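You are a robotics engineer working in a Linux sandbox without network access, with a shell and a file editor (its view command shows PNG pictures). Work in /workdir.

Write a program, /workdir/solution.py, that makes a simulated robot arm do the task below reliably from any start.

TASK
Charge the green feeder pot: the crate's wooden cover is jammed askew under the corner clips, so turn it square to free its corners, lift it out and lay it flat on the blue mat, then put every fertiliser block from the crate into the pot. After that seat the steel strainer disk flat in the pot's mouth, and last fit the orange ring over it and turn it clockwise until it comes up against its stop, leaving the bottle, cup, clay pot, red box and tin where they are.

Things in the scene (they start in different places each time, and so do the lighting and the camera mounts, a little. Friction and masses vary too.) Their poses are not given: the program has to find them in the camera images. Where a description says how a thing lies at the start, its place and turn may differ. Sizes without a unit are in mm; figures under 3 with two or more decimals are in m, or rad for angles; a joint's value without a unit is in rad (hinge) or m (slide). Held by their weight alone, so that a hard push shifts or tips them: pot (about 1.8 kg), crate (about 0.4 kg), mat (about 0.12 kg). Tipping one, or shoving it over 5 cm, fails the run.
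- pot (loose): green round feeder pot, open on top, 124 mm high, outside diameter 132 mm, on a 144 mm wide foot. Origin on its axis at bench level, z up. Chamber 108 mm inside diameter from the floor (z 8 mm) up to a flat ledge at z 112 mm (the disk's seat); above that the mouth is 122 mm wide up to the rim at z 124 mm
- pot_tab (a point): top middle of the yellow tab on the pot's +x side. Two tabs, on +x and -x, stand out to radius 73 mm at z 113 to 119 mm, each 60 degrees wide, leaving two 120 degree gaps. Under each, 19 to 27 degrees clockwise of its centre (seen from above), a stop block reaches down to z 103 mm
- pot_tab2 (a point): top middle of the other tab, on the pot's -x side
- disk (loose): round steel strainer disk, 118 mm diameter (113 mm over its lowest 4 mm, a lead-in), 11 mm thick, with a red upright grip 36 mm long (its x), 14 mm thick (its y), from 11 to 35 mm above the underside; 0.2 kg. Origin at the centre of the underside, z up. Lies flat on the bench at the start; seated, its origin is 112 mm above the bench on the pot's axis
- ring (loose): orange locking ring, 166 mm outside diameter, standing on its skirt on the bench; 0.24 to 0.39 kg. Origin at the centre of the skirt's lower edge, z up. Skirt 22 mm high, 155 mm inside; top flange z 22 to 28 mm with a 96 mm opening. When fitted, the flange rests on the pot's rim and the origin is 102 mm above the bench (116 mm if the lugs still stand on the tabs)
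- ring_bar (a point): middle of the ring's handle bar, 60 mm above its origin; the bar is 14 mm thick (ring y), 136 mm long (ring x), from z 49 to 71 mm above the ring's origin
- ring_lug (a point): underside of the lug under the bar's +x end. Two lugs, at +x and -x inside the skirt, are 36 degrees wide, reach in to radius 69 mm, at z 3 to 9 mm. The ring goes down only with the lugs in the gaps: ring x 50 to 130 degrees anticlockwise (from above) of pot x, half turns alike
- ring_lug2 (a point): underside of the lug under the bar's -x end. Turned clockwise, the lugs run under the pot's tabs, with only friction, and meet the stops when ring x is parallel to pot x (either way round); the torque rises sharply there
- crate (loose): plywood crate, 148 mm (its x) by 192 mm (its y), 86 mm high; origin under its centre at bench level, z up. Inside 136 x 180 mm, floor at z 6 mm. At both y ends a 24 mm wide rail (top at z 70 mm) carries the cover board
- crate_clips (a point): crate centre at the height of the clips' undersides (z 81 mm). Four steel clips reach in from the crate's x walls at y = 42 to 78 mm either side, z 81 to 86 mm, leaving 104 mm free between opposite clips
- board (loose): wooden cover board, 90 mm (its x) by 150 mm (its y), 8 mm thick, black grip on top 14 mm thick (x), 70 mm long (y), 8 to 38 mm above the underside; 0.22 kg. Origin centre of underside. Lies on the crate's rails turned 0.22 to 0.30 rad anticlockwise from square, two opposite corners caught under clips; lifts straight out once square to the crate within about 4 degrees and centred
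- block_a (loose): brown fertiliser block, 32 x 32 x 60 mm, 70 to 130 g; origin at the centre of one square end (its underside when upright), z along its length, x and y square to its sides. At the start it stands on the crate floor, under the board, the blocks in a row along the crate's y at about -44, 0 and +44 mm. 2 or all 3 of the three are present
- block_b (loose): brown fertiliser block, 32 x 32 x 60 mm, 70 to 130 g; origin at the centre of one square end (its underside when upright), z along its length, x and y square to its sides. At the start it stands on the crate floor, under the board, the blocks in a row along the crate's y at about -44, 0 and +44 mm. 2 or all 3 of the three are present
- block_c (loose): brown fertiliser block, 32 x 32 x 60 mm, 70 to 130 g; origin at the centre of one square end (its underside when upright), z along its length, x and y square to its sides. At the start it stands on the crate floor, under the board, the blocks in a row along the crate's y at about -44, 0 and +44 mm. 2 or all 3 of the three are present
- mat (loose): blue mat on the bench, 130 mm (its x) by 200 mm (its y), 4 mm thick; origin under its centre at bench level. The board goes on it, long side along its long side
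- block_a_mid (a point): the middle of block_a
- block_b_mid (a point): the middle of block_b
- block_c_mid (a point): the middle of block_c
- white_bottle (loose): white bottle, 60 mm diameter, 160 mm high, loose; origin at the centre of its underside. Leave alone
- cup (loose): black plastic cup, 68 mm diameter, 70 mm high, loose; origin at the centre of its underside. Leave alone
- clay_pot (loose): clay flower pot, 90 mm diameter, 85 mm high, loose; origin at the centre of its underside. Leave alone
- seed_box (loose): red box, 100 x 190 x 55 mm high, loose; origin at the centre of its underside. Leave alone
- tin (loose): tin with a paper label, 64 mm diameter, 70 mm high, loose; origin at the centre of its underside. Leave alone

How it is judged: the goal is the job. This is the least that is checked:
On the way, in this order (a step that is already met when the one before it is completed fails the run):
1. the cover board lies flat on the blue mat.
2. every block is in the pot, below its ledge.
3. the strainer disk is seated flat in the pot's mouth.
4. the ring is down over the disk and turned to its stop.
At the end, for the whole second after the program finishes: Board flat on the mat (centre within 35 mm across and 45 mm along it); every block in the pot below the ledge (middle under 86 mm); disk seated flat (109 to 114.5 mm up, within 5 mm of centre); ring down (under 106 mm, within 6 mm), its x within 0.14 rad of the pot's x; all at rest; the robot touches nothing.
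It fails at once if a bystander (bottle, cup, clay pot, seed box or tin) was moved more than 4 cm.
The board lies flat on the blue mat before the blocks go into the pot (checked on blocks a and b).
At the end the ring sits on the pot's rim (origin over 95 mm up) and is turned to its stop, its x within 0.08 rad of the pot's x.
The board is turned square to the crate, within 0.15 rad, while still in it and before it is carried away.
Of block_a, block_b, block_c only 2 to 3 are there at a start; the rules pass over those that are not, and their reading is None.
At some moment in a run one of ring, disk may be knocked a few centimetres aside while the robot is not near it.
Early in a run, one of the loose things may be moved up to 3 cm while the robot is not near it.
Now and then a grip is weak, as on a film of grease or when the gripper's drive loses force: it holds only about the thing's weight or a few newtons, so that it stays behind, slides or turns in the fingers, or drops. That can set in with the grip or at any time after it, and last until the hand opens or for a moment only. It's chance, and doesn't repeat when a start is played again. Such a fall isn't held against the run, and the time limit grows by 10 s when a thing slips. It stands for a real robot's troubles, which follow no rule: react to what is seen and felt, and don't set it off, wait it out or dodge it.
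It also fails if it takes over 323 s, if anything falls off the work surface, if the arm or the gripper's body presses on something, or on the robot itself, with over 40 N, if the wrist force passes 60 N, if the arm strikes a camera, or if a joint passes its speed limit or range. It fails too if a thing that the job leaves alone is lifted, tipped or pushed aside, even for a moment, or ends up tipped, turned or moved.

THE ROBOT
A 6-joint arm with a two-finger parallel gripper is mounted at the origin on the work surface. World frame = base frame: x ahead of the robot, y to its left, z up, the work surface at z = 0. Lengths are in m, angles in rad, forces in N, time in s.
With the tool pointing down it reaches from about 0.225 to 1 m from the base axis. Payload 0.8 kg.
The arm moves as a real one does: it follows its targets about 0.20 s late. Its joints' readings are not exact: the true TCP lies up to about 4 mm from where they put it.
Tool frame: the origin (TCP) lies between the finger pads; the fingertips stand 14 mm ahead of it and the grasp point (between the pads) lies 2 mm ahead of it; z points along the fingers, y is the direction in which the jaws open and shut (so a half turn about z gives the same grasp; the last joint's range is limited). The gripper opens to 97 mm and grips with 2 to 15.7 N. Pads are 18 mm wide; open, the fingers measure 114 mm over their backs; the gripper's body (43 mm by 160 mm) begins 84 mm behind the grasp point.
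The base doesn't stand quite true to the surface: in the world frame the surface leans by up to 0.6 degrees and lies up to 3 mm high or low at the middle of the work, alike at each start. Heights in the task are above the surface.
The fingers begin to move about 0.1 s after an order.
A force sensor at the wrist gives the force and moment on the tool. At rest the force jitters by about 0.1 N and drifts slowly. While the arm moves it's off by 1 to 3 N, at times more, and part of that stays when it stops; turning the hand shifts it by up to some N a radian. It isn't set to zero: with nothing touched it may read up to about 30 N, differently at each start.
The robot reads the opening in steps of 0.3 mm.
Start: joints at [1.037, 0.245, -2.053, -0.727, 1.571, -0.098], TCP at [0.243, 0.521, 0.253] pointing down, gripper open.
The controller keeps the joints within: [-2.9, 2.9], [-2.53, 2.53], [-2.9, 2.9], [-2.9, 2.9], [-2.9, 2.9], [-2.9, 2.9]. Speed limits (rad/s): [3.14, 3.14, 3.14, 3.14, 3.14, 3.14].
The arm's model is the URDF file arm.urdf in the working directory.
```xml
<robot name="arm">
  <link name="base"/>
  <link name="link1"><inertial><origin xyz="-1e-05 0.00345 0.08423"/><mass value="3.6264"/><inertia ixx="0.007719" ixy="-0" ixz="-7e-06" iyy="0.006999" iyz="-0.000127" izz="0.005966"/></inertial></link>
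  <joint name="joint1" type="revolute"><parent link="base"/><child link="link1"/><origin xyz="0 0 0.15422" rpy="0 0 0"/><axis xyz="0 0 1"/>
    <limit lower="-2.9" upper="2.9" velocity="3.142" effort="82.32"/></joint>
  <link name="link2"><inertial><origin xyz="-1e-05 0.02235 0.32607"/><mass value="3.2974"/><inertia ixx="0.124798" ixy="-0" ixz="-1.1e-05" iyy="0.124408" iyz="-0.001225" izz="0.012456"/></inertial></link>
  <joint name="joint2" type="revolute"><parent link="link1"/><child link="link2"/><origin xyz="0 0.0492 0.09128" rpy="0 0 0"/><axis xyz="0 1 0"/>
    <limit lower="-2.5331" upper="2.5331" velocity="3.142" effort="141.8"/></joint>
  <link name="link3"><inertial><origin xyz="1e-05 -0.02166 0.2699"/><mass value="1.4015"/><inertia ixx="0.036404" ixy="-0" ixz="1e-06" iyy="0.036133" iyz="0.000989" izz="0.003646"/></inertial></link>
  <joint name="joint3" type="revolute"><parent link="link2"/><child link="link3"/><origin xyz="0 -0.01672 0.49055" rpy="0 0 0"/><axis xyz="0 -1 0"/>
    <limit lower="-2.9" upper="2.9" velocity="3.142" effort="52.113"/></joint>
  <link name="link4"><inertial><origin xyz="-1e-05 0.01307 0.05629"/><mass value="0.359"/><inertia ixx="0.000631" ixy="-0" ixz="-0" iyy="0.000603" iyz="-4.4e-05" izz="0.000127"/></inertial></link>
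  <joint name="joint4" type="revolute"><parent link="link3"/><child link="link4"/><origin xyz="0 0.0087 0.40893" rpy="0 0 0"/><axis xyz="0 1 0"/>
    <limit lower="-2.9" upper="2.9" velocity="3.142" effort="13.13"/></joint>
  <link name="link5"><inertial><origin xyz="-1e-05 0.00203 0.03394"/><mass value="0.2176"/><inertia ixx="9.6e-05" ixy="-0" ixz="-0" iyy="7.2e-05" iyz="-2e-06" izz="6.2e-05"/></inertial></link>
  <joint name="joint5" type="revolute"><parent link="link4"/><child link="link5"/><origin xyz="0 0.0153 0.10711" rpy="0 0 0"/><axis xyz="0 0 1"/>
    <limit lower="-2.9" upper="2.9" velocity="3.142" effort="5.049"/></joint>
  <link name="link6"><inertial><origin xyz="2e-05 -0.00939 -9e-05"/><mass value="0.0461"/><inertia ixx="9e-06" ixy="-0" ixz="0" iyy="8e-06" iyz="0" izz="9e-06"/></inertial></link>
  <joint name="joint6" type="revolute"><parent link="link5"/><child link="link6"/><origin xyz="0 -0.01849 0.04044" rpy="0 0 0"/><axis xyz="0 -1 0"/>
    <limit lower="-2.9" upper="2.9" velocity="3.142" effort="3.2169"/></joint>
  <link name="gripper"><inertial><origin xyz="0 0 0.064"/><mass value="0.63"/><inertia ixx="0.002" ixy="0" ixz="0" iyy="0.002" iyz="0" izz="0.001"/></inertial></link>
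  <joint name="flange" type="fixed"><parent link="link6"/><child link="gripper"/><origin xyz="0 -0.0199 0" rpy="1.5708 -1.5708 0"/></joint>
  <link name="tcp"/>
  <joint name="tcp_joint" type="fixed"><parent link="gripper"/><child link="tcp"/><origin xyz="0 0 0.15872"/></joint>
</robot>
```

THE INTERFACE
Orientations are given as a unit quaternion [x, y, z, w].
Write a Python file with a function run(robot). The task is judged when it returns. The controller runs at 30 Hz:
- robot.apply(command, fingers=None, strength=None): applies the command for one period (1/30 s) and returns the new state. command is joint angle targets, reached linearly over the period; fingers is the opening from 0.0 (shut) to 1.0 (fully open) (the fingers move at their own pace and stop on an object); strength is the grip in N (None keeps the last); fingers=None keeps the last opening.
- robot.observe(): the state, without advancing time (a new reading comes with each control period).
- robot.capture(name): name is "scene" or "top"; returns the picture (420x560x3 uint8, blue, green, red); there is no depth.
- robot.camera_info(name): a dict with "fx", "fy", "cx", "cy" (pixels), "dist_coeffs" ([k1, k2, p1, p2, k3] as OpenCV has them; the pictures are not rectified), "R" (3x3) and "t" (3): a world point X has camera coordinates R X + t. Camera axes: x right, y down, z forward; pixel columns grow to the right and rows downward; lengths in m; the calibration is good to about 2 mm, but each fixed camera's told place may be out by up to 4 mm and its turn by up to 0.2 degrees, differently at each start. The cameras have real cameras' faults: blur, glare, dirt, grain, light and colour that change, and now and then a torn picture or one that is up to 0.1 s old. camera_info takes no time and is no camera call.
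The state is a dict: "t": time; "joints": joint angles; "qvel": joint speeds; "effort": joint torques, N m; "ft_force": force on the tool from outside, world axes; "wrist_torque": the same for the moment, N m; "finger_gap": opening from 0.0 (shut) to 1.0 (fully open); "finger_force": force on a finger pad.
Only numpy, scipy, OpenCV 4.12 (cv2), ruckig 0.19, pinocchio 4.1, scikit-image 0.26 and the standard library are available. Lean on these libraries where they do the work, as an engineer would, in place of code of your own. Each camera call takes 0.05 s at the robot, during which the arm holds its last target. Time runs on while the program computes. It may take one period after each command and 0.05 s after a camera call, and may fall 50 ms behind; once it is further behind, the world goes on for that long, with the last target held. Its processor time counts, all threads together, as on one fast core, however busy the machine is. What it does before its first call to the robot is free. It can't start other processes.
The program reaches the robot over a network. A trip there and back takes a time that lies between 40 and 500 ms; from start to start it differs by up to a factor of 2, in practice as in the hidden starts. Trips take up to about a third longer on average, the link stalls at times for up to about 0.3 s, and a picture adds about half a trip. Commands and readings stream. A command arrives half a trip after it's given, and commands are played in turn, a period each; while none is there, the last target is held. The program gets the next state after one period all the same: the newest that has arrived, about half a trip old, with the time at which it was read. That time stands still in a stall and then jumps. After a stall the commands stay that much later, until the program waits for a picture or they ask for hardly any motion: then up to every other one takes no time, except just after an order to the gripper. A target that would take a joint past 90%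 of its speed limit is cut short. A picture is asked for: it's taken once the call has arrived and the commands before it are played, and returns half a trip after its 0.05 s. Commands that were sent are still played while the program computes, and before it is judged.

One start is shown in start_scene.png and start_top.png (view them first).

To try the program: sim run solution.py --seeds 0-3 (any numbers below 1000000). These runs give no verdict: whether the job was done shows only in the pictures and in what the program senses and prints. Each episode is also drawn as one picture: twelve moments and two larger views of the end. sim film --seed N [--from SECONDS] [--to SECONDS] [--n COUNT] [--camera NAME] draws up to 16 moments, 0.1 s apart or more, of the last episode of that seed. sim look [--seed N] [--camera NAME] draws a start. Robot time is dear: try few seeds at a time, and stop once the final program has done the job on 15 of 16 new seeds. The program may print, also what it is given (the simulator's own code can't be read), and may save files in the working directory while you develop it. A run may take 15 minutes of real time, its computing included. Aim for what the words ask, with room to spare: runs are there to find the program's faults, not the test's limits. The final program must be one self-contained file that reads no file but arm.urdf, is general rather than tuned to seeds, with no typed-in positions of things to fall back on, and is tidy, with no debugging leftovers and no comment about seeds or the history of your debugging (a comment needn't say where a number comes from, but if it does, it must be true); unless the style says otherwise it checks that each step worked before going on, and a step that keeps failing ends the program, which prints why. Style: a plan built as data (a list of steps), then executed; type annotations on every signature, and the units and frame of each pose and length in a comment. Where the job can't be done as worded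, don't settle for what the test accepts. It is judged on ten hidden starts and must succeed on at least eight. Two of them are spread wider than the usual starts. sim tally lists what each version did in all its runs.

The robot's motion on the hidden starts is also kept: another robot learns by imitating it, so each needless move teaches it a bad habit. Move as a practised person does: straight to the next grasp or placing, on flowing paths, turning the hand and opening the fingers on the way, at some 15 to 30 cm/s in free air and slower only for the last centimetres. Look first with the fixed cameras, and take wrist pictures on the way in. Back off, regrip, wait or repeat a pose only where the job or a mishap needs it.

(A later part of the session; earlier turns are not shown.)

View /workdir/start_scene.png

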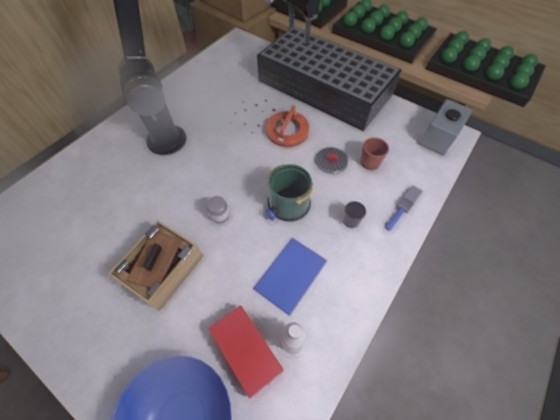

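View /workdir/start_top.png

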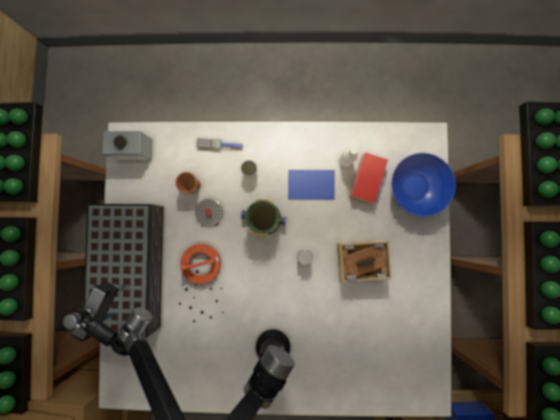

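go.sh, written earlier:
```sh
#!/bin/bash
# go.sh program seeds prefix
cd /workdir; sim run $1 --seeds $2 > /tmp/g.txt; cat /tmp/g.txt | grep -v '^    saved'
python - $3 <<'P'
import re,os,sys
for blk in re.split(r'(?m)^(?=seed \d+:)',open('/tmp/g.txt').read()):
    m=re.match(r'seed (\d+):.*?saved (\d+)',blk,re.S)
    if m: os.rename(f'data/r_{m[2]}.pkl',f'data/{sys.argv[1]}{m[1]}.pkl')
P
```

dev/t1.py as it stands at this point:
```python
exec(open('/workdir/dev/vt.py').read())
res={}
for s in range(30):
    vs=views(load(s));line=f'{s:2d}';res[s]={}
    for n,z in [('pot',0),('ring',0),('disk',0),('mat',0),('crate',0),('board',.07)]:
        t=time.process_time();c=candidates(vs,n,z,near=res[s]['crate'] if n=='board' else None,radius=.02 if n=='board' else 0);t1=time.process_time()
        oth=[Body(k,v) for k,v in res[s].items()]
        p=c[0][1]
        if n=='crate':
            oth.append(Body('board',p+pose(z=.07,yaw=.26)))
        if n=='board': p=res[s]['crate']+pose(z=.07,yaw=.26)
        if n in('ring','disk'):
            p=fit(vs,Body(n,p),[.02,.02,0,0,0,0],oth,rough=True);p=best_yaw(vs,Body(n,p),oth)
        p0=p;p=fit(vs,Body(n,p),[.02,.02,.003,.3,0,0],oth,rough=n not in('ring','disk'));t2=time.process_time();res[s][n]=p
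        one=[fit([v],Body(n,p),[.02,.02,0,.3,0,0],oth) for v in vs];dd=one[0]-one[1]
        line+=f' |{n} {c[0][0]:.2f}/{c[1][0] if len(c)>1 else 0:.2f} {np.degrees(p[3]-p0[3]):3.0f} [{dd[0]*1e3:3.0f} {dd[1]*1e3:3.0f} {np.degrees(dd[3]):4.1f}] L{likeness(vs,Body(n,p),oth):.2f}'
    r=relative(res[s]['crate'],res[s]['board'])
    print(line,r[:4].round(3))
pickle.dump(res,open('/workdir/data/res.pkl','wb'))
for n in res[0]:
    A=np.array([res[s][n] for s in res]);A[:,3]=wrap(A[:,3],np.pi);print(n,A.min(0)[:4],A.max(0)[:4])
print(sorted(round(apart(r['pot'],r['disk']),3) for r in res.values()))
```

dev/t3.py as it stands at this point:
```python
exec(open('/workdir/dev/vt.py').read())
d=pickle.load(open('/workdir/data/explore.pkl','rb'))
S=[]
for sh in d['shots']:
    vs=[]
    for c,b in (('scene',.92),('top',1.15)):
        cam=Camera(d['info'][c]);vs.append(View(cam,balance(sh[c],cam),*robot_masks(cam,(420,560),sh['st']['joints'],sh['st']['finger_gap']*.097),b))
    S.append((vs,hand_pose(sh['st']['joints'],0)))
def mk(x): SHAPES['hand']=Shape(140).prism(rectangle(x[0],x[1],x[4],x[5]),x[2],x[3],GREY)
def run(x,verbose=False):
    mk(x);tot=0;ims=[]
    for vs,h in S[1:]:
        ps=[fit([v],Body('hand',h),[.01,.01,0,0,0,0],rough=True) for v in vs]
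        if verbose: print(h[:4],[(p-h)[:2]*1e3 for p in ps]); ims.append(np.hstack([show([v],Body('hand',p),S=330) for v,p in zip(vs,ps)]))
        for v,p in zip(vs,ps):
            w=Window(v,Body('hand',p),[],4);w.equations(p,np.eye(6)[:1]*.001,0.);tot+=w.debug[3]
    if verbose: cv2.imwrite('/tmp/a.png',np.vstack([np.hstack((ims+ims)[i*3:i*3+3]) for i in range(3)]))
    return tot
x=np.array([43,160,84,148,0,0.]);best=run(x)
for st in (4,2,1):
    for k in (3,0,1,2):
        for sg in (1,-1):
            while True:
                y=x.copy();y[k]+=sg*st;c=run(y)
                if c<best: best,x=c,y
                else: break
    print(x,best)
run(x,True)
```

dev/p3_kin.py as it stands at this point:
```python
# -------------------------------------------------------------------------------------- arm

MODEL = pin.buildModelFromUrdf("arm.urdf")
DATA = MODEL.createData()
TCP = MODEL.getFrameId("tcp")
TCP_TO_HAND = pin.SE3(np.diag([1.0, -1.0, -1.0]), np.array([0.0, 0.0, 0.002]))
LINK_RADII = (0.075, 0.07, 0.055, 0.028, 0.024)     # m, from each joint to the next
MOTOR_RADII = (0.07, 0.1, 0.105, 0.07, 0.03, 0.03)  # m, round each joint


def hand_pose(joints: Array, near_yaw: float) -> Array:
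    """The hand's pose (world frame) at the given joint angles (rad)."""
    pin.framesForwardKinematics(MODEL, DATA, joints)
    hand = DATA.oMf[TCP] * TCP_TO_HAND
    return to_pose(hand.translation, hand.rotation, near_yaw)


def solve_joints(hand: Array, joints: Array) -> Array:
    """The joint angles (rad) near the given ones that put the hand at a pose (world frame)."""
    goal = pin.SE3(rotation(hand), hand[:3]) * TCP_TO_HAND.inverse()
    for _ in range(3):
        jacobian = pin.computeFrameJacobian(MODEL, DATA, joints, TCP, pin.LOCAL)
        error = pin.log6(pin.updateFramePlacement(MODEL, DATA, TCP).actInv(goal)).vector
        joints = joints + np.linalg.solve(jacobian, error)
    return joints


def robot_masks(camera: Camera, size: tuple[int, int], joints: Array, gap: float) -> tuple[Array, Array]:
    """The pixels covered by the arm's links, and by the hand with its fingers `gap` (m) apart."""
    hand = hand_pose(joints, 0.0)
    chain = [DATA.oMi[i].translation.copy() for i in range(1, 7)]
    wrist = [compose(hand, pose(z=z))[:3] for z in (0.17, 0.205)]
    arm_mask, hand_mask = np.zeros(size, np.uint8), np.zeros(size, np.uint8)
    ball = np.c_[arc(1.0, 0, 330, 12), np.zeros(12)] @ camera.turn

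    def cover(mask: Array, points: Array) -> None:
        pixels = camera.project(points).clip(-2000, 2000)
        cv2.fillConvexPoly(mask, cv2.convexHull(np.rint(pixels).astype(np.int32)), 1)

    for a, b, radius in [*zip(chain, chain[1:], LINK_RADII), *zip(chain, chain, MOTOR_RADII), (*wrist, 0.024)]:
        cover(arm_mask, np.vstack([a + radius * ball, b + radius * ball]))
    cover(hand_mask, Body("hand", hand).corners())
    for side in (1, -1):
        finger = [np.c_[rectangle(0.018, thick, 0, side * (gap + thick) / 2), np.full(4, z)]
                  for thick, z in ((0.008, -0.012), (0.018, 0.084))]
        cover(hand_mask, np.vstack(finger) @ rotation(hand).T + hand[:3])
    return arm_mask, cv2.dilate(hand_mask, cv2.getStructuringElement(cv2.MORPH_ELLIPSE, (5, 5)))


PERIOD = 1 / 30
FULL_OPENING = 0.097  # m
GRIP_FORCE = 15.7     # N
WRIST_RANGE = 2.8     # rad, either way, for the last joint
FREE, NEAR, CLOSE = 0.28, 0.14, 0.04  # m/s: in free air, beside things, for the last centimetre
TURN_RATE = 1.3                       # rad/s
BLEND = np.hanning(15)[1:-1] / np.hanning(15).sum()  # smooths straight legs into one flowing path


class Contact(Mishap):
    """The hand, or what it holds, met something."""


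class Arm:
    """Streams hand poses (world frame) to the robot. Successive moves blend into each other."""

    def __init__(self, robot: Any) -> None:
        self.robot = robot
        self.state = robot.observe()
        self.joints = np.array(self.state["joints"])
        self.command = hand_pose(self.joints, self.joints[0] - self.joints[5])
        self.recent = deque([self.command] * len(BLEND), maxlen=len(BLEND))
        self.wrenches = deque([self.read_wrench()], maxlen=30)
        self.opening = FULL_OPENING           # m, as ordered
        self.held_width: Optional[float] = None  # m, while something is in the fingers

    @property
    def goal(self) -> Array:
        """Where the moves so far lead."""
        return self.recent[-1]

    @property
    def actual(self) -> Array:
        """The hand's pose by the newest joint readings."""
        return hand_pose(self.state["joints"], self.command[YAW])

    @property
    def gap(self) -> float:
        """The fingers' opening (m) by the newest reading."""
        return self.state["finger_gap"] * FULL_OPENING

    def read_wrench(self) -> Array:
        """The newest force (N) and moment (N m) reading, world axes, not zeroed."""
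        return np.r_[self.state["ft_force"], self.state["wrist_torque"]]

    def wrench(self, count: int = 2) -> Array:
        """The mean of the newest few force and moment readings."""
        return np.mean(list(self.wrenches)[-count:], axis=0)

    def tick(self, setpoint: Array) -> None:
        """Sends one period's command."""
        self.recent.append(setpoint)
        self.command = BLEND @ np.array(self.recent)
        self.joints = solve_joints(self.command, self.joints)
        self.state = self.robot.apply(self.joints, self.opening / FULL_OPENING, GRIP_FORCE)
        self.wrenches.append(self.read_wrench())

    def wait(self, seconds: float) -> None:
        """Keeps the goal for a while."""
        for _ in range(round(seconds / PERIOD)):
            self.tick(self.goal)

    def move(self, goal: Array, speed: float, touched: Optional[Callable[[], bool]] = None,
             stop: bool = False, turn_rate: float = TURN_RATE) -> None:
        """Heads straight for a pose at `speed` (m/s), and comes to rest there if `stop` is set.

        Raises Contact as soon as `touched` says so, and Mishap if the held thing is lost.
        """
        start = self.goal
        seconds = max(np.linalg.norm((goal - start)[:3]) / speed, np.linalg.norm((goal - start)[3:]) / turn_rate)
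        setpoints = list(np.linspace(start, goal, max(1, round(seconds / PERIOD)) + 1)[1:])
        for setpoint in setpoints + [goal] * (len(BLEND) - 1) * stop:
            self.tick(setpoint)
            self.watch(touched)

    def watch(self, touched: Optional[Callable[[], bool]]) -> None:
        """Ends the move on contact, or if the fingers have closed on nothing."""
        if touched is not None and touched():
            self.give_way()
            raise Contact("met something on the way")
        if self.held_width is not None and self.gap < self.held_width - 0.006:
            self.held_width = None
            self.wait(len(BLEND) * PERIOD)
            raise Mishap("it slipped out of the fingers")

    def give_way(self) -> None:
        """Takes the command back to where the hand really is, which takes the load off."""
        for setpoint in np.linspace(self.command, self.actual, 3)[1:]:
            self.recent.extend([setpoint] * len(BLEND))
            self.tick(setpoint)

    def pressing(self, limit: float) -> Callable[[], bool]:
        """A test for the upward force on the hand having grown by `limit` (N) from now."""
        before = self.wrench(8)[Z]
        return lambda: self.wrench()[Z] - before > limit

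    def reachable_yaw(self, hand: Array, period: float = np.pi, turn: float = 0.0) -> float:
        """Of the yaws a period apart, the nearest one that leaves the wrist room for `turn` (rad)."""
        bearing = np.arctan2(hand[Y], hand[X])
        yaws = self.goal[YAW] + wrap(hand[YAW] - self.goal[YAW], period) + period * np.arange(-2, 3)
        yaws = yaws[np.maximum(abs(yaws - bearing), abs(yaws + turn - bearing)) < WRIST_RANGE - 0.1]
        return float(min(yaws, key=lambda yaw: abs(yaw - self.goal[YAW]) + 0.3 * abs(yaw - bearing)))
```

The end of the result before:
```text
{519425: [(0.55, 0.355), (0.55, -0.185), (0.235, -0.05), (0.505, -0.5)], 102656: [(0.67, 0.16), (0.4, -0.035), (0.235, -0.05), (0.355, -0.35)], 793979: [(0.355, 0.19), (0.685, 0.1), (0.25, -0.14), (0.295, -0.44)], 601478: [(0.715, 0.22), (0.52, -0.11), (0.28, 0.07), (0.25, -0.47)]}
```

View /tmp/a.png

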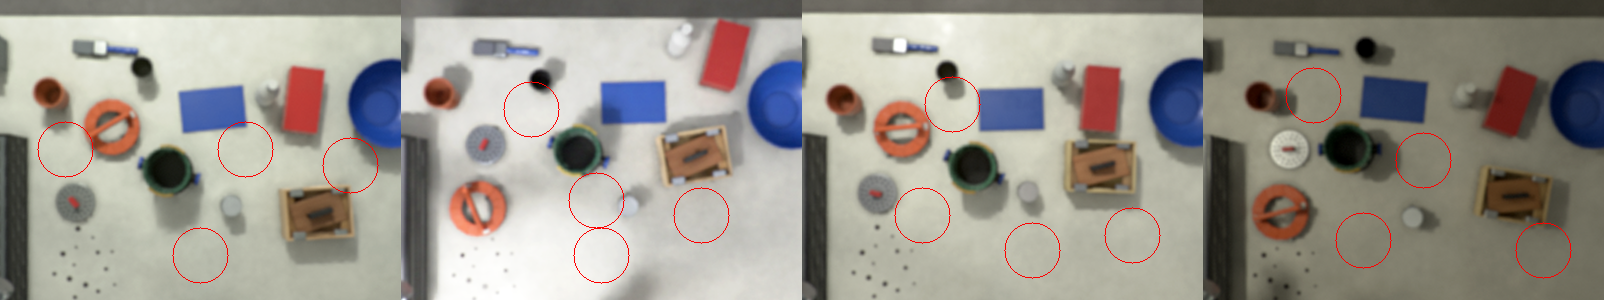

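```bash
cd /workdir; sed -i 's/(0.505, -0.5)/(0.5, -0.42)/' dev/probe.py; for s in 7 10 21 24; do dev/go.sh dev/probe.py $s p; done
```

```text
seed 7: stopped at 0.53 s: the force at the wrist passed 60 N (0.53 s)
  peaks (forces smoothed over 0.04 s; joint_speed as a share of its limit): {'wrist_N': 225.28, 'joint_speed': 0.67}
  printed:
seed 7 drawn, picture: /workdir/pics/film_34_7.png
1 run
seed 10: stopped at 0.51 s: the force at the wrist passed 60 N (0.51 s)
  peaks (forces smoothed over 0.04 s; joint_speed as a share of its limit): {'wrist_N': 60.37, 'joint_speed': 0.67}
  printed:
seed 10 drawn, picture: /workdir/pics/film_35_10.png
1 run
seed 21: stopped at 0.54 s: the force at the wrist passed 60 N (0.54 s)
  peaks (forces smoothed over 0.04 s; joint_speed as a share of its limit): {'wrist_N': 241.66, 'joint_speed': 0.71}
  printed:
seed 21 drawn, picture: /workdir/pics/film_36_21.png
1 run
seed 24: stopped at 0.51 s: the force at the wrist passed 60 N (0.51 s)
  peaks (forces smoothed over 0.04 s; joint_speed as a share of its limit): {'wrist_N': 147.93, 'joint_speed': 0.94}
  printed:
seed 24 drawn, picture: /workdir/pics/film_37_24.png
1 run
```

```bash
cd /workdir; ls data | grep -v '^s'; cat > dev/t4.py <<'E'
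exec(open('/workdir/dev/vt.py').read())
d=pickle.load(open('/workdir/data/p7.pkl','rb'))
for q,f,o in d['log']: print(round(o['t'],2),hand_pose(q,0),hand_pose(o['joints'],0)[:3],o['ft_force'],o['finger_gap'])
ims=[]
d=load(7)
for z in (0,.1,.14,.18):
    r=[]
    for c in('top','scene'):
        o=ortho(d['ims'][c][0],d['info'][c],z,0,.7,.3,.8,.001);o=(o*1.5).clip(0,255).astype(np.uint8);o[::100,::4]=255;o[::4,::100]=255;r.append(o)
    ims.append(np.vstack(r))
cv2.imwrite('/tmp/a.png',np.hstack(ims))
E
python dev/t4.py
```

View /tmp/a.png

```text
explore.pkl
one.pkl
p10.pkl
p21.pkl
p24.pkl
p7.pkl
res.pkl
0.0 [ 0.2425  0.5208  0.2495  1.135  -0.0018  0.0011] [0.2425 0.5208 0.2497] [ 1.7909 -5.9421  0.6392] 1.0015016570008284
0.0 [ 0.2425  0.5208  0.2483  1.135  -0.0018  0.0011] [0.2425 0.5208 0.2497] [ 1.7909 -5.9421  0.6392] 1.0015016570008284
0.03 [ 0.2425  0.5208  0.2444  1.135  -0.0018  0.0011] [0.2425 0.5208 0.2497] [ 1.8358 -5.7854  0.5707] 1.0015016570008284
0.05 [ 0.2424  0.5208  0.2352  1.135  -0.0018  0.0011] [0.2425 0.5208 0.2497] [ 1.7344 -5.7228  0.5805] 1.0015016570008284
0.1 [ 0.2424  0.5207  0.2174  1.135  -0.0018  0.0011] [0.2425 0.5208 0.2497] [ 1.8945 -6.0024  0.569 ] 1.0015016570008284
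0.13 [ 0.2424  0.5202  0.187   1.135  -0.0018  0.0011] [0.2425 0.5208 0.2497] [ 1.6972 -5.9316  0.5689] 1.0015016570008284
0.16 [ 0.2429  0.5189  0.1408  1.1353 -0.0018  0.0011] [0.2425 0.5208 0.2497] [ 1.9211 -5.9646  0.6612] 1.0015016570008284
0.2 [ 0.2453  0.5158  0.0761  1.1359 -0.0018  0.0011] [0.2425 0.5208 0.2497] [ 1.7553 -6.159   0.7103] 0.9887841756420876
0.23 [ 0.2515  0.5092 -0.008   1.1376 -0.0017  0.001 ] [0.2425 0.5208 0.2497] [ 1.7315 -6.2388  0.4954] 0.9569904722452359
0.27 [ 0.2641  0.4976 -0.1112  1.1407 -0.0016  0.001 ] [0.2428 0.5214 0.2502] [ 1.3032 -6.0395  1.096 ] 0.9156586578293288
0.3 [ 0.2865  0.4791 -0.231   1.1461 -0.0015  0.0009] [0.2436 0.5227 0.2498] [ 1.936  -6.4199  2.7162] 0.8711474730737364
0.33 [ 0.3224  0.4528 -0.3629  1.1546 -0.0013  0.0007] [0.2442 0.5238 0.2467] [ 1.596  -6.3838  2.4401] 0.8202775476387737
0.37 [ 0.3759  0.4175 -0.5017  1.1667 -0.0009  0.0005] [0.245  0.5251 0.2401] [ 1.5467 -6.225   3.0547] 0.7725869925434963
0.4 [ 0.4493  0.3718 -0.6404  1.1832 -0.0005  0.0003] [0.246  0.5269 0.2286] [ 1.7145 -6.2699  4.2886] 0.7217170671085336
0.42 [ 0.4998  0.2938 -0.6908  1.2045  0.0001 -0.0001] [0.2469 0.5283 0.2164] [ 1.6362 -7.0037  3.7446] 0.6835646230323114
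```

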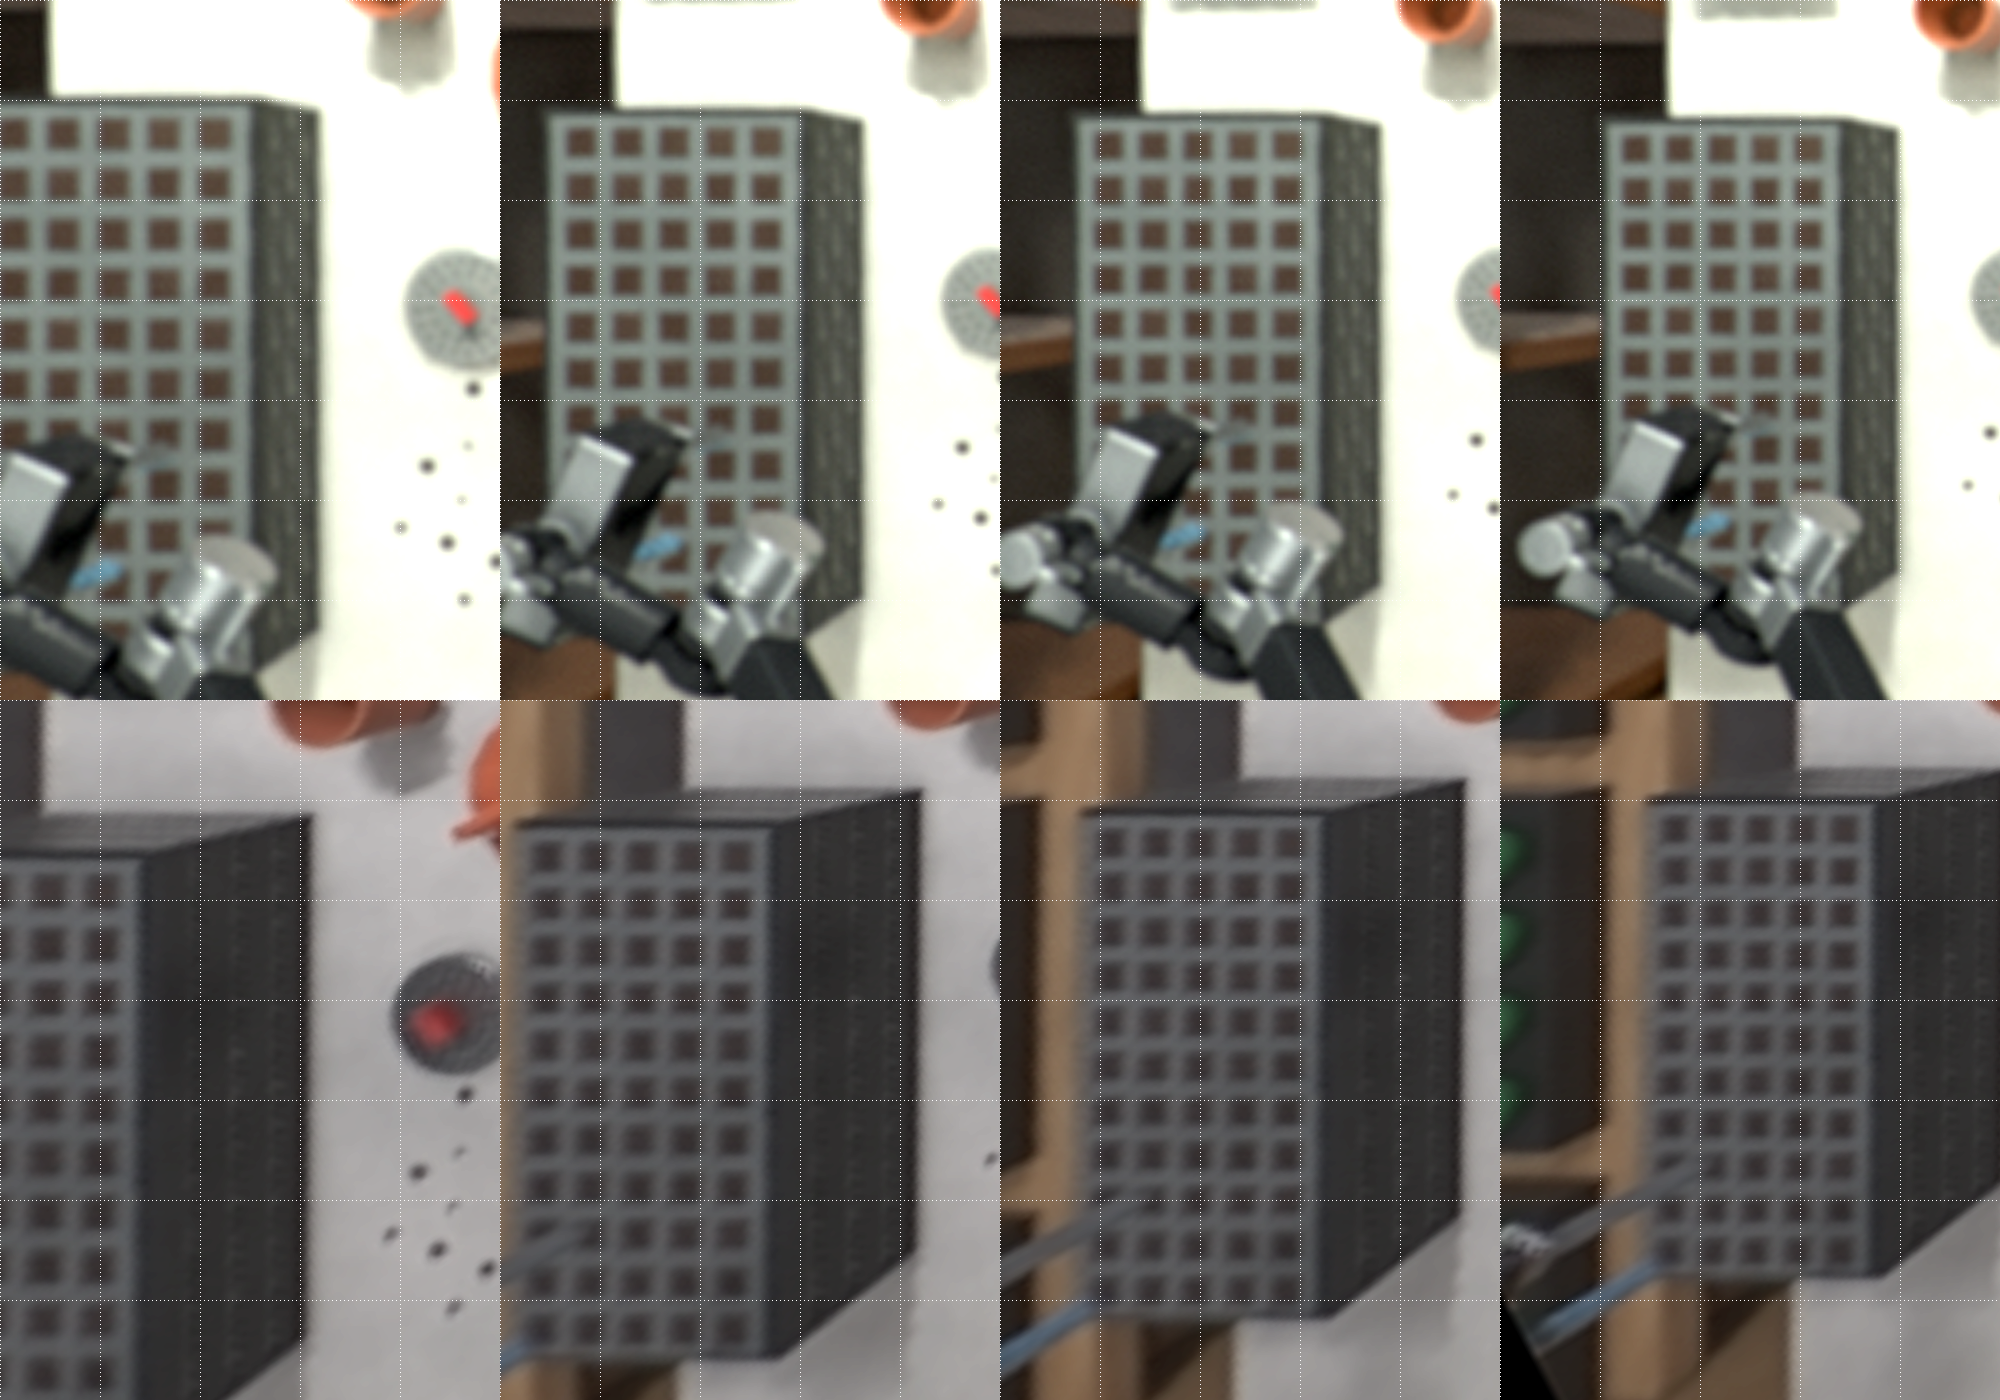

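```bash
cd /workdir; for f in dev/p3_kin.py dev/probe.py; do python - $f <<'E'
import sys
s=open(sys.argv[1]).read()
s=s.replace('''        jacobian = pin.computeFrameJacobian(MODEL, DATA, joints, TCP, pin.LOCAL)
        error = pin.log6(pin.updateFramePlacement(MODEL, DATA, TCP).actInv(goal)).vector
''','''        pin.framesForwardKinematics(MODEL, DATA, joints)
        error = pin.log6(DATA.oMf[TCP].actInv(goal)).vector
        jacobian = pin.computeFrameJacobian(MODEL, DATA, joints, TCP, pin.LOCAL)
''');open(sys.argv[1],'w').write(s)
E
done
python - <<'E'
exec(open('/workdir/dev/vt.py').read())
class R:
    q=np.array([1.037,0.245,-2.053,-0.727,1.571,-0.098]);m=0
    def observe(s): return dict(joints=s.q,ft_force=np.zeros(3),wrist_torque=np.zeros(3),finger_gap=1)
    def apply(s,q,f,g): s.m=max(s.m,abs(q-s.q).max()*30);s.q=q;return s.observe()
r=R();a=Arm(r)
for p in [pose(.55,.355,.2,1.2),pose(.235,-.05,.2,.2),pose(.235,-.05,.02,.2),pose(.25,-.47,.2,-.6)]:
    a.move(p,FREE,stop=True);print(a.actual,r.q,r.m)
E
dev/go.sh dev/probe.py 7 p
```

```text
[ 0.55   0.355  0.2    1.2   -0.     0.   ] [ 0.4868  0.4516 -1.8998 -0.7806  1.5708 -0.7132] 0.5293021609178492
[ 0.235 -0.05   0.2    0.2   -0.     0.   ] [-0.4469 -0.4114 -2.7916 -0.8094  1.5708 -0.6469] 0.9837641077961728
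[ 0.235 -0.05   0.02   0.2   -0.    -0.   ] [-0.4469  1.4754 -3.0572 -2.9619  1.5708 -0.6469] 5.218272005770199
[ 0.25 -0.47  0.2  -0.6   0.   -0.  ] [-1.1882  0.2626 -2.2074 -0.8992  1.5708 -0.5882] 5.218272005770199
seed 7: stopped at 16.17 s: the force at the wrist passed 60 N (16.17 s)
  peaks (forces smoothed over 0.04 s; joint_speed as a share of its limit): {'wrist_N': 61.8, 'joint_speed': 0.93}
  printed:
    touch 0.55 0.355 -0.49
    touch 0.55 -0.185 -1.83
seed 7 drawn, picture: /workdir/pics/film_38_7.png
1 run
```

```bash
cd /workdir; python - <<'E'
exec(open('/workdir/dev/vt.py').read())
for z in (.015,.03,.06):
  for r in (.24,.26,.28,.3,.32,.35):
    q=np.array([0,0.245,-2.3,-0.727,1.571,0]);h=hand_pose(q,0)
    for p in np.linspace(h,pose(r,0,z),100): q=solve_joints(p,q)
    print(z,r,q[1:4])
E
sed -i 's/(0.235, -0.05)/(0.31, -0.1)/g; s/(0.25, -0.14)/(0.28, -0.16)/; s/(0.28, 0.07)/(0.32, 0.07)/; s/(0.4, -0.035)/(0.38, 0.05)/' dev/probe.py; grep ^SPOTS dev/probe.py
```

```text
0.015 0.24 [ 1.5013 -3.0503 -2.9808]
0.015 0.26 [ 1.1955 -2.9742 -2.5988]
0.015 0.28 [ 1.0272 -2.9137 -2.3701]
0.015 0.3 [ 0.919  -2.8586 -2.2068]
0.015 0.32 [ 0.8451 -2.8062 -2.0805]
0.015 0.35 [ 0.7733 -2.7302 -1.9327]
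0.03 0.24 [ 1.4311 -3.0727 -2.9329]
0.03 0.26 [ 1.0899 -2.9852 -2.5043]
0.03 0.28 [ 0.9267 -2.9217 -2.2776]
0.03 0.3 [ 0.8271 -2.8651 -2.1214]
0.03 0.32 [ 0.7616 -2.8117 -2.0025]
0.03 0.35 [ 0.7005 -2.7347 -1.8644]
0.06 0.24 [ 1.0981 -3.0757 -2.603 ]
0.06 0.26 [ 0.813  -2.9866 -2.2288]
0.06 0.28 [ 0.6927 -2.9227 -2.0446]
0.06 0.3 [ 0.6248 -2.8658 -1.9198]
0.06 0.32 [ 0.5834 -2.8123 -1.8249]
0.06 0.35 [ 0.5494 -2.7352 -1.7138]
SPOTS={519425: [(0.55, 0.355), (0.55, -0.185), (0.31, -0.1), (0.5, -0.42)], 102656: [(0.67, 0.16), (0.38, 0.05), (0.31, -0.1), (0.355, -0.35)], 793979: [(0.355, 0.19), (0.685, 0.1), (0.28, -0.16), (0.295, -0.44)], 601478: [(0.715, 0.22), (0.52, -0.11), (0.32, 0.07), (0.25, -0.47)]}
```

```bash
cd /workdir; for s in 7 10 21 24; do dev/go.sh dev/probe.py $s p; done
```

```text
seed 7: ran (27.02 s)
  peaks (forces smoothed over 0.04 s; joint_speed as a share of its limit): {'wrist_N': 51.41, 'joint_speed': 0.55}
  printed:
    touch 0.55 0.355 -0.49
    touch 0.55 -0.185 -1.83
    touch 0.31 -0.1 0.6
    touch 0.5 -0.42 -2.59
seed 7 drawn, picture: /workdir/pics/film_39_7.png
1 run
seed 10: ran (26.03 s)
  peaks (forces smoothed over 0.04 s; joint_speed as a share of its limit): {'wrist_N': 38.39, 'joint_speed': 0.55}
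  printed:
    touch 0.67 0.16 -1.73
    touch 0.38 0.05 0.45
    touch 0.31 -0.1 0.59
    touch 0.355 -0.35 -1.15
seed 10 drawn, picture: /workdir/pics/film_40_10.png
1 run
seed 21: ran (26.77 s)
  peaks (forces smoothed over 0.04 s; joint_speed as a share of its limit): {'wrist_N': 42.68, 'joint_speed': 0.56}
  printed:
    touch 0.355 0.19 0.85
    touch 0.685 0.1 -1.99
    touch 0.28 -0.16 0.58
    touch 0.295 -0.44 -1.28
seed 21 drawn, picture: /workdir/pics/film_41_21.png
1 run
seed 24: ran (26.77 s)
  peaks (forces smoothed over 0.04 s; joint_speed as a share of its limit): {'wrist_N': 31.79, 'joint_speed': 0.55}
  printed:
    touch 0.715 0.22 -1.96
    touch 0.52 -0.11 -1.29
    touch 0.32 0.07 1.05
    touch 0.25 -0.47 -1.17
seed 24 drawn, picture: /workdir/pics/film_42_24.png
1 run
```

```bash
cd /workdir; cat >> dev/vt.py <<'E'
def runviews(d,i,cams=None):
    c,im,st=d['shots'][i];cam=cams[c] if cams else Camera(d['info'][c])
    return View(cam,balance(im,cam),*robot_masks(cam,(420,560),st['joints'],st['finger_gap']*.097),.92 if c=='scene' else 1.15),hand_pose(st['joints'],0)
E
cat > dev/t5.py <<'E'
exec(open('/workdir/dev/vt.py').read())
T=np.array([[.55,.355,-.49],[.55,-.185,-1.83],[.31,-.1,.6],[.5,-.42,-2.59],[.67,.16,-1.73],[.38,.05,.45],[.31,-.1,.59],[.355,-.35,-1.15],[.355,.19,.85],[.685,.1,-1.99],[.28,-.16,.58],[.295,-.44,-1.28],[.715,.22,-1.96],[.52,-.11,-1.29],[.32,.07,1.05],[.25,-.47,-1.17]])
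A=np.c_[np.ones(16),T[:,0]-.5,T[:,1]];c=np.linalg.lstsq(A,T[:,2])[0];print(c,T[:,2]-A@c)
for s in (7,10,21,24):
    d=pickle.load(open(f'/workdir/data/p{s}.pkl','rb'))
    for i in range(0,8,2):
        (a,h),(b,_)=runviews(d,i),runviews(d,i+1)
        ps=[fit([v],Body('hand',h),[.01,.01,0,0,0,0],rough=True) for v in (a,b)]
        print(s,h[:3],[(p-h)[:2]*1e3 for p in ps],(fit([a,b],Body('hand',h),[.01,.01,.1,0,0,0],rough=True)-h)[:3]*1e3)
L=d['log'];t=np.array([l[2]['t'] for l in L]);P=np.array([hand_pose(l[2]['joints'],0) for l in L]);C=np.array([hand_pose(l[0],0) for l in L])
i=np.argmax([l[2]['ft_force'][2] for l in L])
for k in range(i-14,i+8): print(round(t[k],2),C[k,:3],P[k,:3],L[k][2]['ft_force'])
for k in range(150,215,2): print(round(t[k],2),C[k,:4],P[k,:4])
E
python dev/t5.py
```

```text
[-0.9198 -8.4771  3.9817] [-0.5598  0.2503  0.3074  0.0021 -0.0061  0.1535  0.2974 -0.0658 -0.2158  0.0999  0.2719 -0.346  -0.0936  0.2374  0.1653 -0.4981]
7 [0.5503 0.3552 0.0248] [array([3.7676, 0.1441]), array([-3.6218,  6.9849])] [-0.1476  5.26   -1.7591]
7 [ 0.5503 -0.1851  0.0245] [array([-0.5222, -0.3067]), array([-3.9709,  3.0193])] [-2.1516  1.4231 -3.8229]
7 [ 0.3115 -0.1007  0.0247] [array([ 9.2477, -2.6041]), array([-3.7738,  2.4058])] [-4.9044  5.9284 -9.8342]
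7 [ 0.5002 -0.4202  0.0245] [array([ 2.4437, -2.1104]), array([-3.4984,  1.6759])] [-0.637  -0.1114 -0.9001]
10 [0.6703 0.1601 0.0248] [array([-1.5399,  1.5435]), array([0.3133, 5.2009])] [-0.7707  6.4491 -5.1079]
10 [0.3811 0.05   0.025 ] [array([-2.9412,  3.4118]), array([-1.8612,  4.664 ])] [ -6.3271   9.063  -13.5352]
10 [ 0.311  -0.1006  0.0245] [array([-1.1533, -0.5394]), array([-0.1593,  3.1317])] [ -6.6453   4.9985 -13.7013]
10 [ 0.3554 -0.3503  0.0245] [array([-1.4879,  0.5058]), array([-0.0898,  2.3729])] [ -6.0172   0.2121 -13.2695]
21 [0.355  0.1901 0.0244] [array([6.1207, 4.578 ]), array([-3.0688,  5.0553])] [ 1.1773  6.0981 -1.3179]
21 [0.6854 0.1    0.0248] [array([7.8544, 3.1549]), array([0.0342, 3.6371])] [ 2.4943 -4.9921 24.8514]
21 [ 0.2805 -0.1605  0.0245] [array([3.6007, 1.3447]), array([-0.9587,  0.1736])] [-2.286   2.3289 -8.5791]
21 [ 0.2952 -0.4403  0.0245] [array([ 2.3941, -1.3613]), array([-0.7404, -0.3721])] [-1.7794 -1.8635 -6.384 ]
24 [0.7153 0.22   0.0246] [array([-1.4076,  4.8074]), array([-0.6728,  3.0571])] [ -0.2413  10.876  -13.1699]
24 [ 0.5203 -0.11    0.0245] [array([-2.5527,  3.058 ]), array([-0.1187,  1.4963])] [-2.2384  3.5846 -8.5509]
24 [0.3208 0.0699 0.0244] [array([0., 0.]), array([1.1251, 1.886 ])] [-11.1161  11.8979 -22.9448]
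24 [ 0.2504 -0.4704  0.0249] [array([-2.4561, -0.6474]), array([ 0.4634, -0.7922])] [ -6.1551  -2.7567 -12.5291]
17.82 [0.32   0.07   0.0117] [0.3192 0.07   0.0142] [0.5261 0.8176 2.8986]
17.87 [0.32   0.07   0.0115] [0.3194 0.07   0.0139] [0.4033 0.5529 2.9087]
17.89 [0.32   0.07   0.0112] [0.3195 0.07   0.0137] [0.3849 0.4153 2.8638]
17.93 [0.32   0.07   0.0109] [0.3196 0.07   0.0133] [0.3529 0.3967 3.0354]
17.97 [0.32   0.07   0.0107] [0.3196 0.07   0.0131] [-1.1439  0.0214  7.5279]
18.0 [0.3198 0.07   0.0119] [0.3197 0.07   0.0131] [-5.3162 -0.212  14.3711]
18.02 [0.3196 0.07   0.0131] [0.3197 0.07   0.013 ] [-8.1524 -0.3056 19.7446]
18.07 [0.3196 0.07   0.0132] [0.3197 0.07   0.013 ] [-12.7336  -0.2781  27.4085]
18.1 [0.3196 0.07   0.0135] [0.3197 0.07   0.013 ] [-11.9315  -0.7444  27.9588]
18.12 [0.3196 0.07   0.0143] [0.3196 0.07   0.013 ] [-12.6156  -0.4531  29.8701]
18.17 [0.3196 0.07   0.016 ] [0.3196 0.07   0.013 ] [-12.074   -0.5517  31.0297]
18.2 [0.3196 0.07   0.0187] [0.3196 0.07   0.013 ] [-11.6054  -0.5714  29.5003]
18.23 [0.3196 0.07   0.0227] [0.3196 0.07   0.013 ] [-11.5092  -0.3139  29.7057]
18.27 [0.3196 0.07   0.0281] [0.3196 0.07   0.013 ] [-11.5778  -0.4985  29.9333]
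18.3 [0.3196 0.07   0.0347] [0.3196 0.07   0.013 ] [-10.9947  -0.4072  31.6703]
18.33 [0.3196 0.07   0.0424] [0.3196 0.07   0.013 ] [-8.7743 -0.0866 29.0968]
18.36 [0.3196 0.07   0.0509] [0.3196 0.07   0.0131] [-3.3499  0.1682 20.11  ]
18.4 [0.3196 0.07   0.0599] [0.3191 0.07   0.0132] [0.7401 0.5148 3.3176]
18.43 [0.3196 0.07   0.0692] [0.3182 0.07   0.0137] [0.0077 0.7926 2.2682]
18.47 [0.3196 0.07   0.0785] [0.3182 0.07   0.0155] [0.2279 0.5651 2.466 ]
18.5 [0.3196 0.07   0.0879] [0.3184 0.07   0.0184] [0.8164 0.4192 2.1085]
18.52 [0.3196 0.07   0.0972] [0.3187 0.07   0.0214] [0.785  0.5227 2.6013]
5.38 [0.715  0.22   0.0152 1.2   ] [0.7147 0.2199 0.0175 1.2   ]
5.46 [0.715  0.22   0.0147 1.2   ] [0.7147 0.2199 0.0168 1.2   ]
5.52 [0.715  0.22   0.0141 1.2   ] [0.7146 0.2199 0.0162 1.2   ]
5.59 [0.715  0.22   0.0136 1.2   ] [0.7146 0.2199 0.0157 1.2   ]
5.65 [0.715  0.22   0.0131 1.2   ] [0.7145 0.2199 0.0152 1.2   ]
5.72 [0.715  0.22   0.0125 1.2   ] [0.7145 0.2199 0.0145 1.2   ]
5.79 [0.715 0.22  0.012 1.2  ] [0.7144 0.2199 0.014  1.2   ]
5.85 [0.715  0.22   0.0115 1.2   ] [0.7144 0.2198 0.0135 1.2   ]
5.92 [0.715  0.22   0.0109 1.2   ] [0.7144 0.2198 0.0129 1.2   ]
5.99 [0.715  0.22   0.0104 1.2   ] [0.7143 0.2198 0.0123 1.2   ]
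6.05 [0.715  0.22   0.0099 1.2   ] [0.7143 0.2198 0.0118 1.2   ]
6.12 [0.715  0.22   0.0093 1.2   ] [0.7142 0.2198 0.0112 1.2   ]
6.19 [0.715  0.22   0.0088 1.2   ] [0.7141 0.2198 0.0106 1.2   ]
6.26 [0.715  0.22   0.0083 1.2   ] [0.7141 0.2198 0.0101 1.2   ]
6.32 [0.7141 0.2198 0.0101 1.2   ] [0.7142 0.2198 0.01   1.2   ]
6.39 [0.7141 0.2198 0.0104 1.2   ] [0.7142 0.2198 0.01   1.2   ]
6.46 [0.7141 0.2198 0.013  1.2   ] [0.7142 0.2198 0.01   1.2004]
6.52 [0.7141 0.2198 0.0198 1.2   ] [0.7142 0.2198 0.01   1.2004]
6.58 [0.7141 0.2198 0.032  1.2   ] [0.7142 0.2198 0.01   1.2004]
6.66 [0.7141 0.2198 0.0484 1.2   ] [0.7142 0.2198 0.01   1.2004]
6.72 [0.7141 0.2198 0.067  1.2   ] [0.714  0.2198 0.0101 1.2004]
6.78 [0.7141 0.2198 0.086  1.2   ] [0.7129 0.2195 0.0123 1.2004]
6.86 [0.7141 0.2198 0.105  1.2   ] [0.7131 0.2196 0.0231 1.2004]
6.92 [0.7141 0.2198 0.124  1.2   ] [0.7139 0.2197 0.0364 1.2004]
6.99 [0.7141 0.2198 0.143  1.2   ] [0.7141 0.2198 0.0555 1.2004]
7.06 [0.7139 0.2194 0.1616 1.2002] [0.7134 0.2196 0.0729 1.2004]
7.12 [0.7127 0.2173 0.1781 1.2015] [0.712  0.2193 0.0878 1.2004]
7.18 [0.7093 0.2115 0.1902 1.205 ] [0.7112 0.2191 0.1057 1.2004]
7.26 [0.7032 0.2012 0.1971 1.2112] [0.7114 0.2192 0.1268 1.2004]
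7.31 [0.695  0.1873 0.1996 1.2197] [0.7114 0.219  0.1407 1.2009]
7.38 [0.6857 0.1715 0.2    1.2292] [0.7108 0.2173 0.158  1.2027]
7.44 [0.6762 0.1554 0.2    1.239 ] [0.7097 0.2134 0.1734 1.2062]
7.52 [0.6668 0.1393 0.2    1.2488] [0.7077 0.2052 0.1878 1.2124]
```

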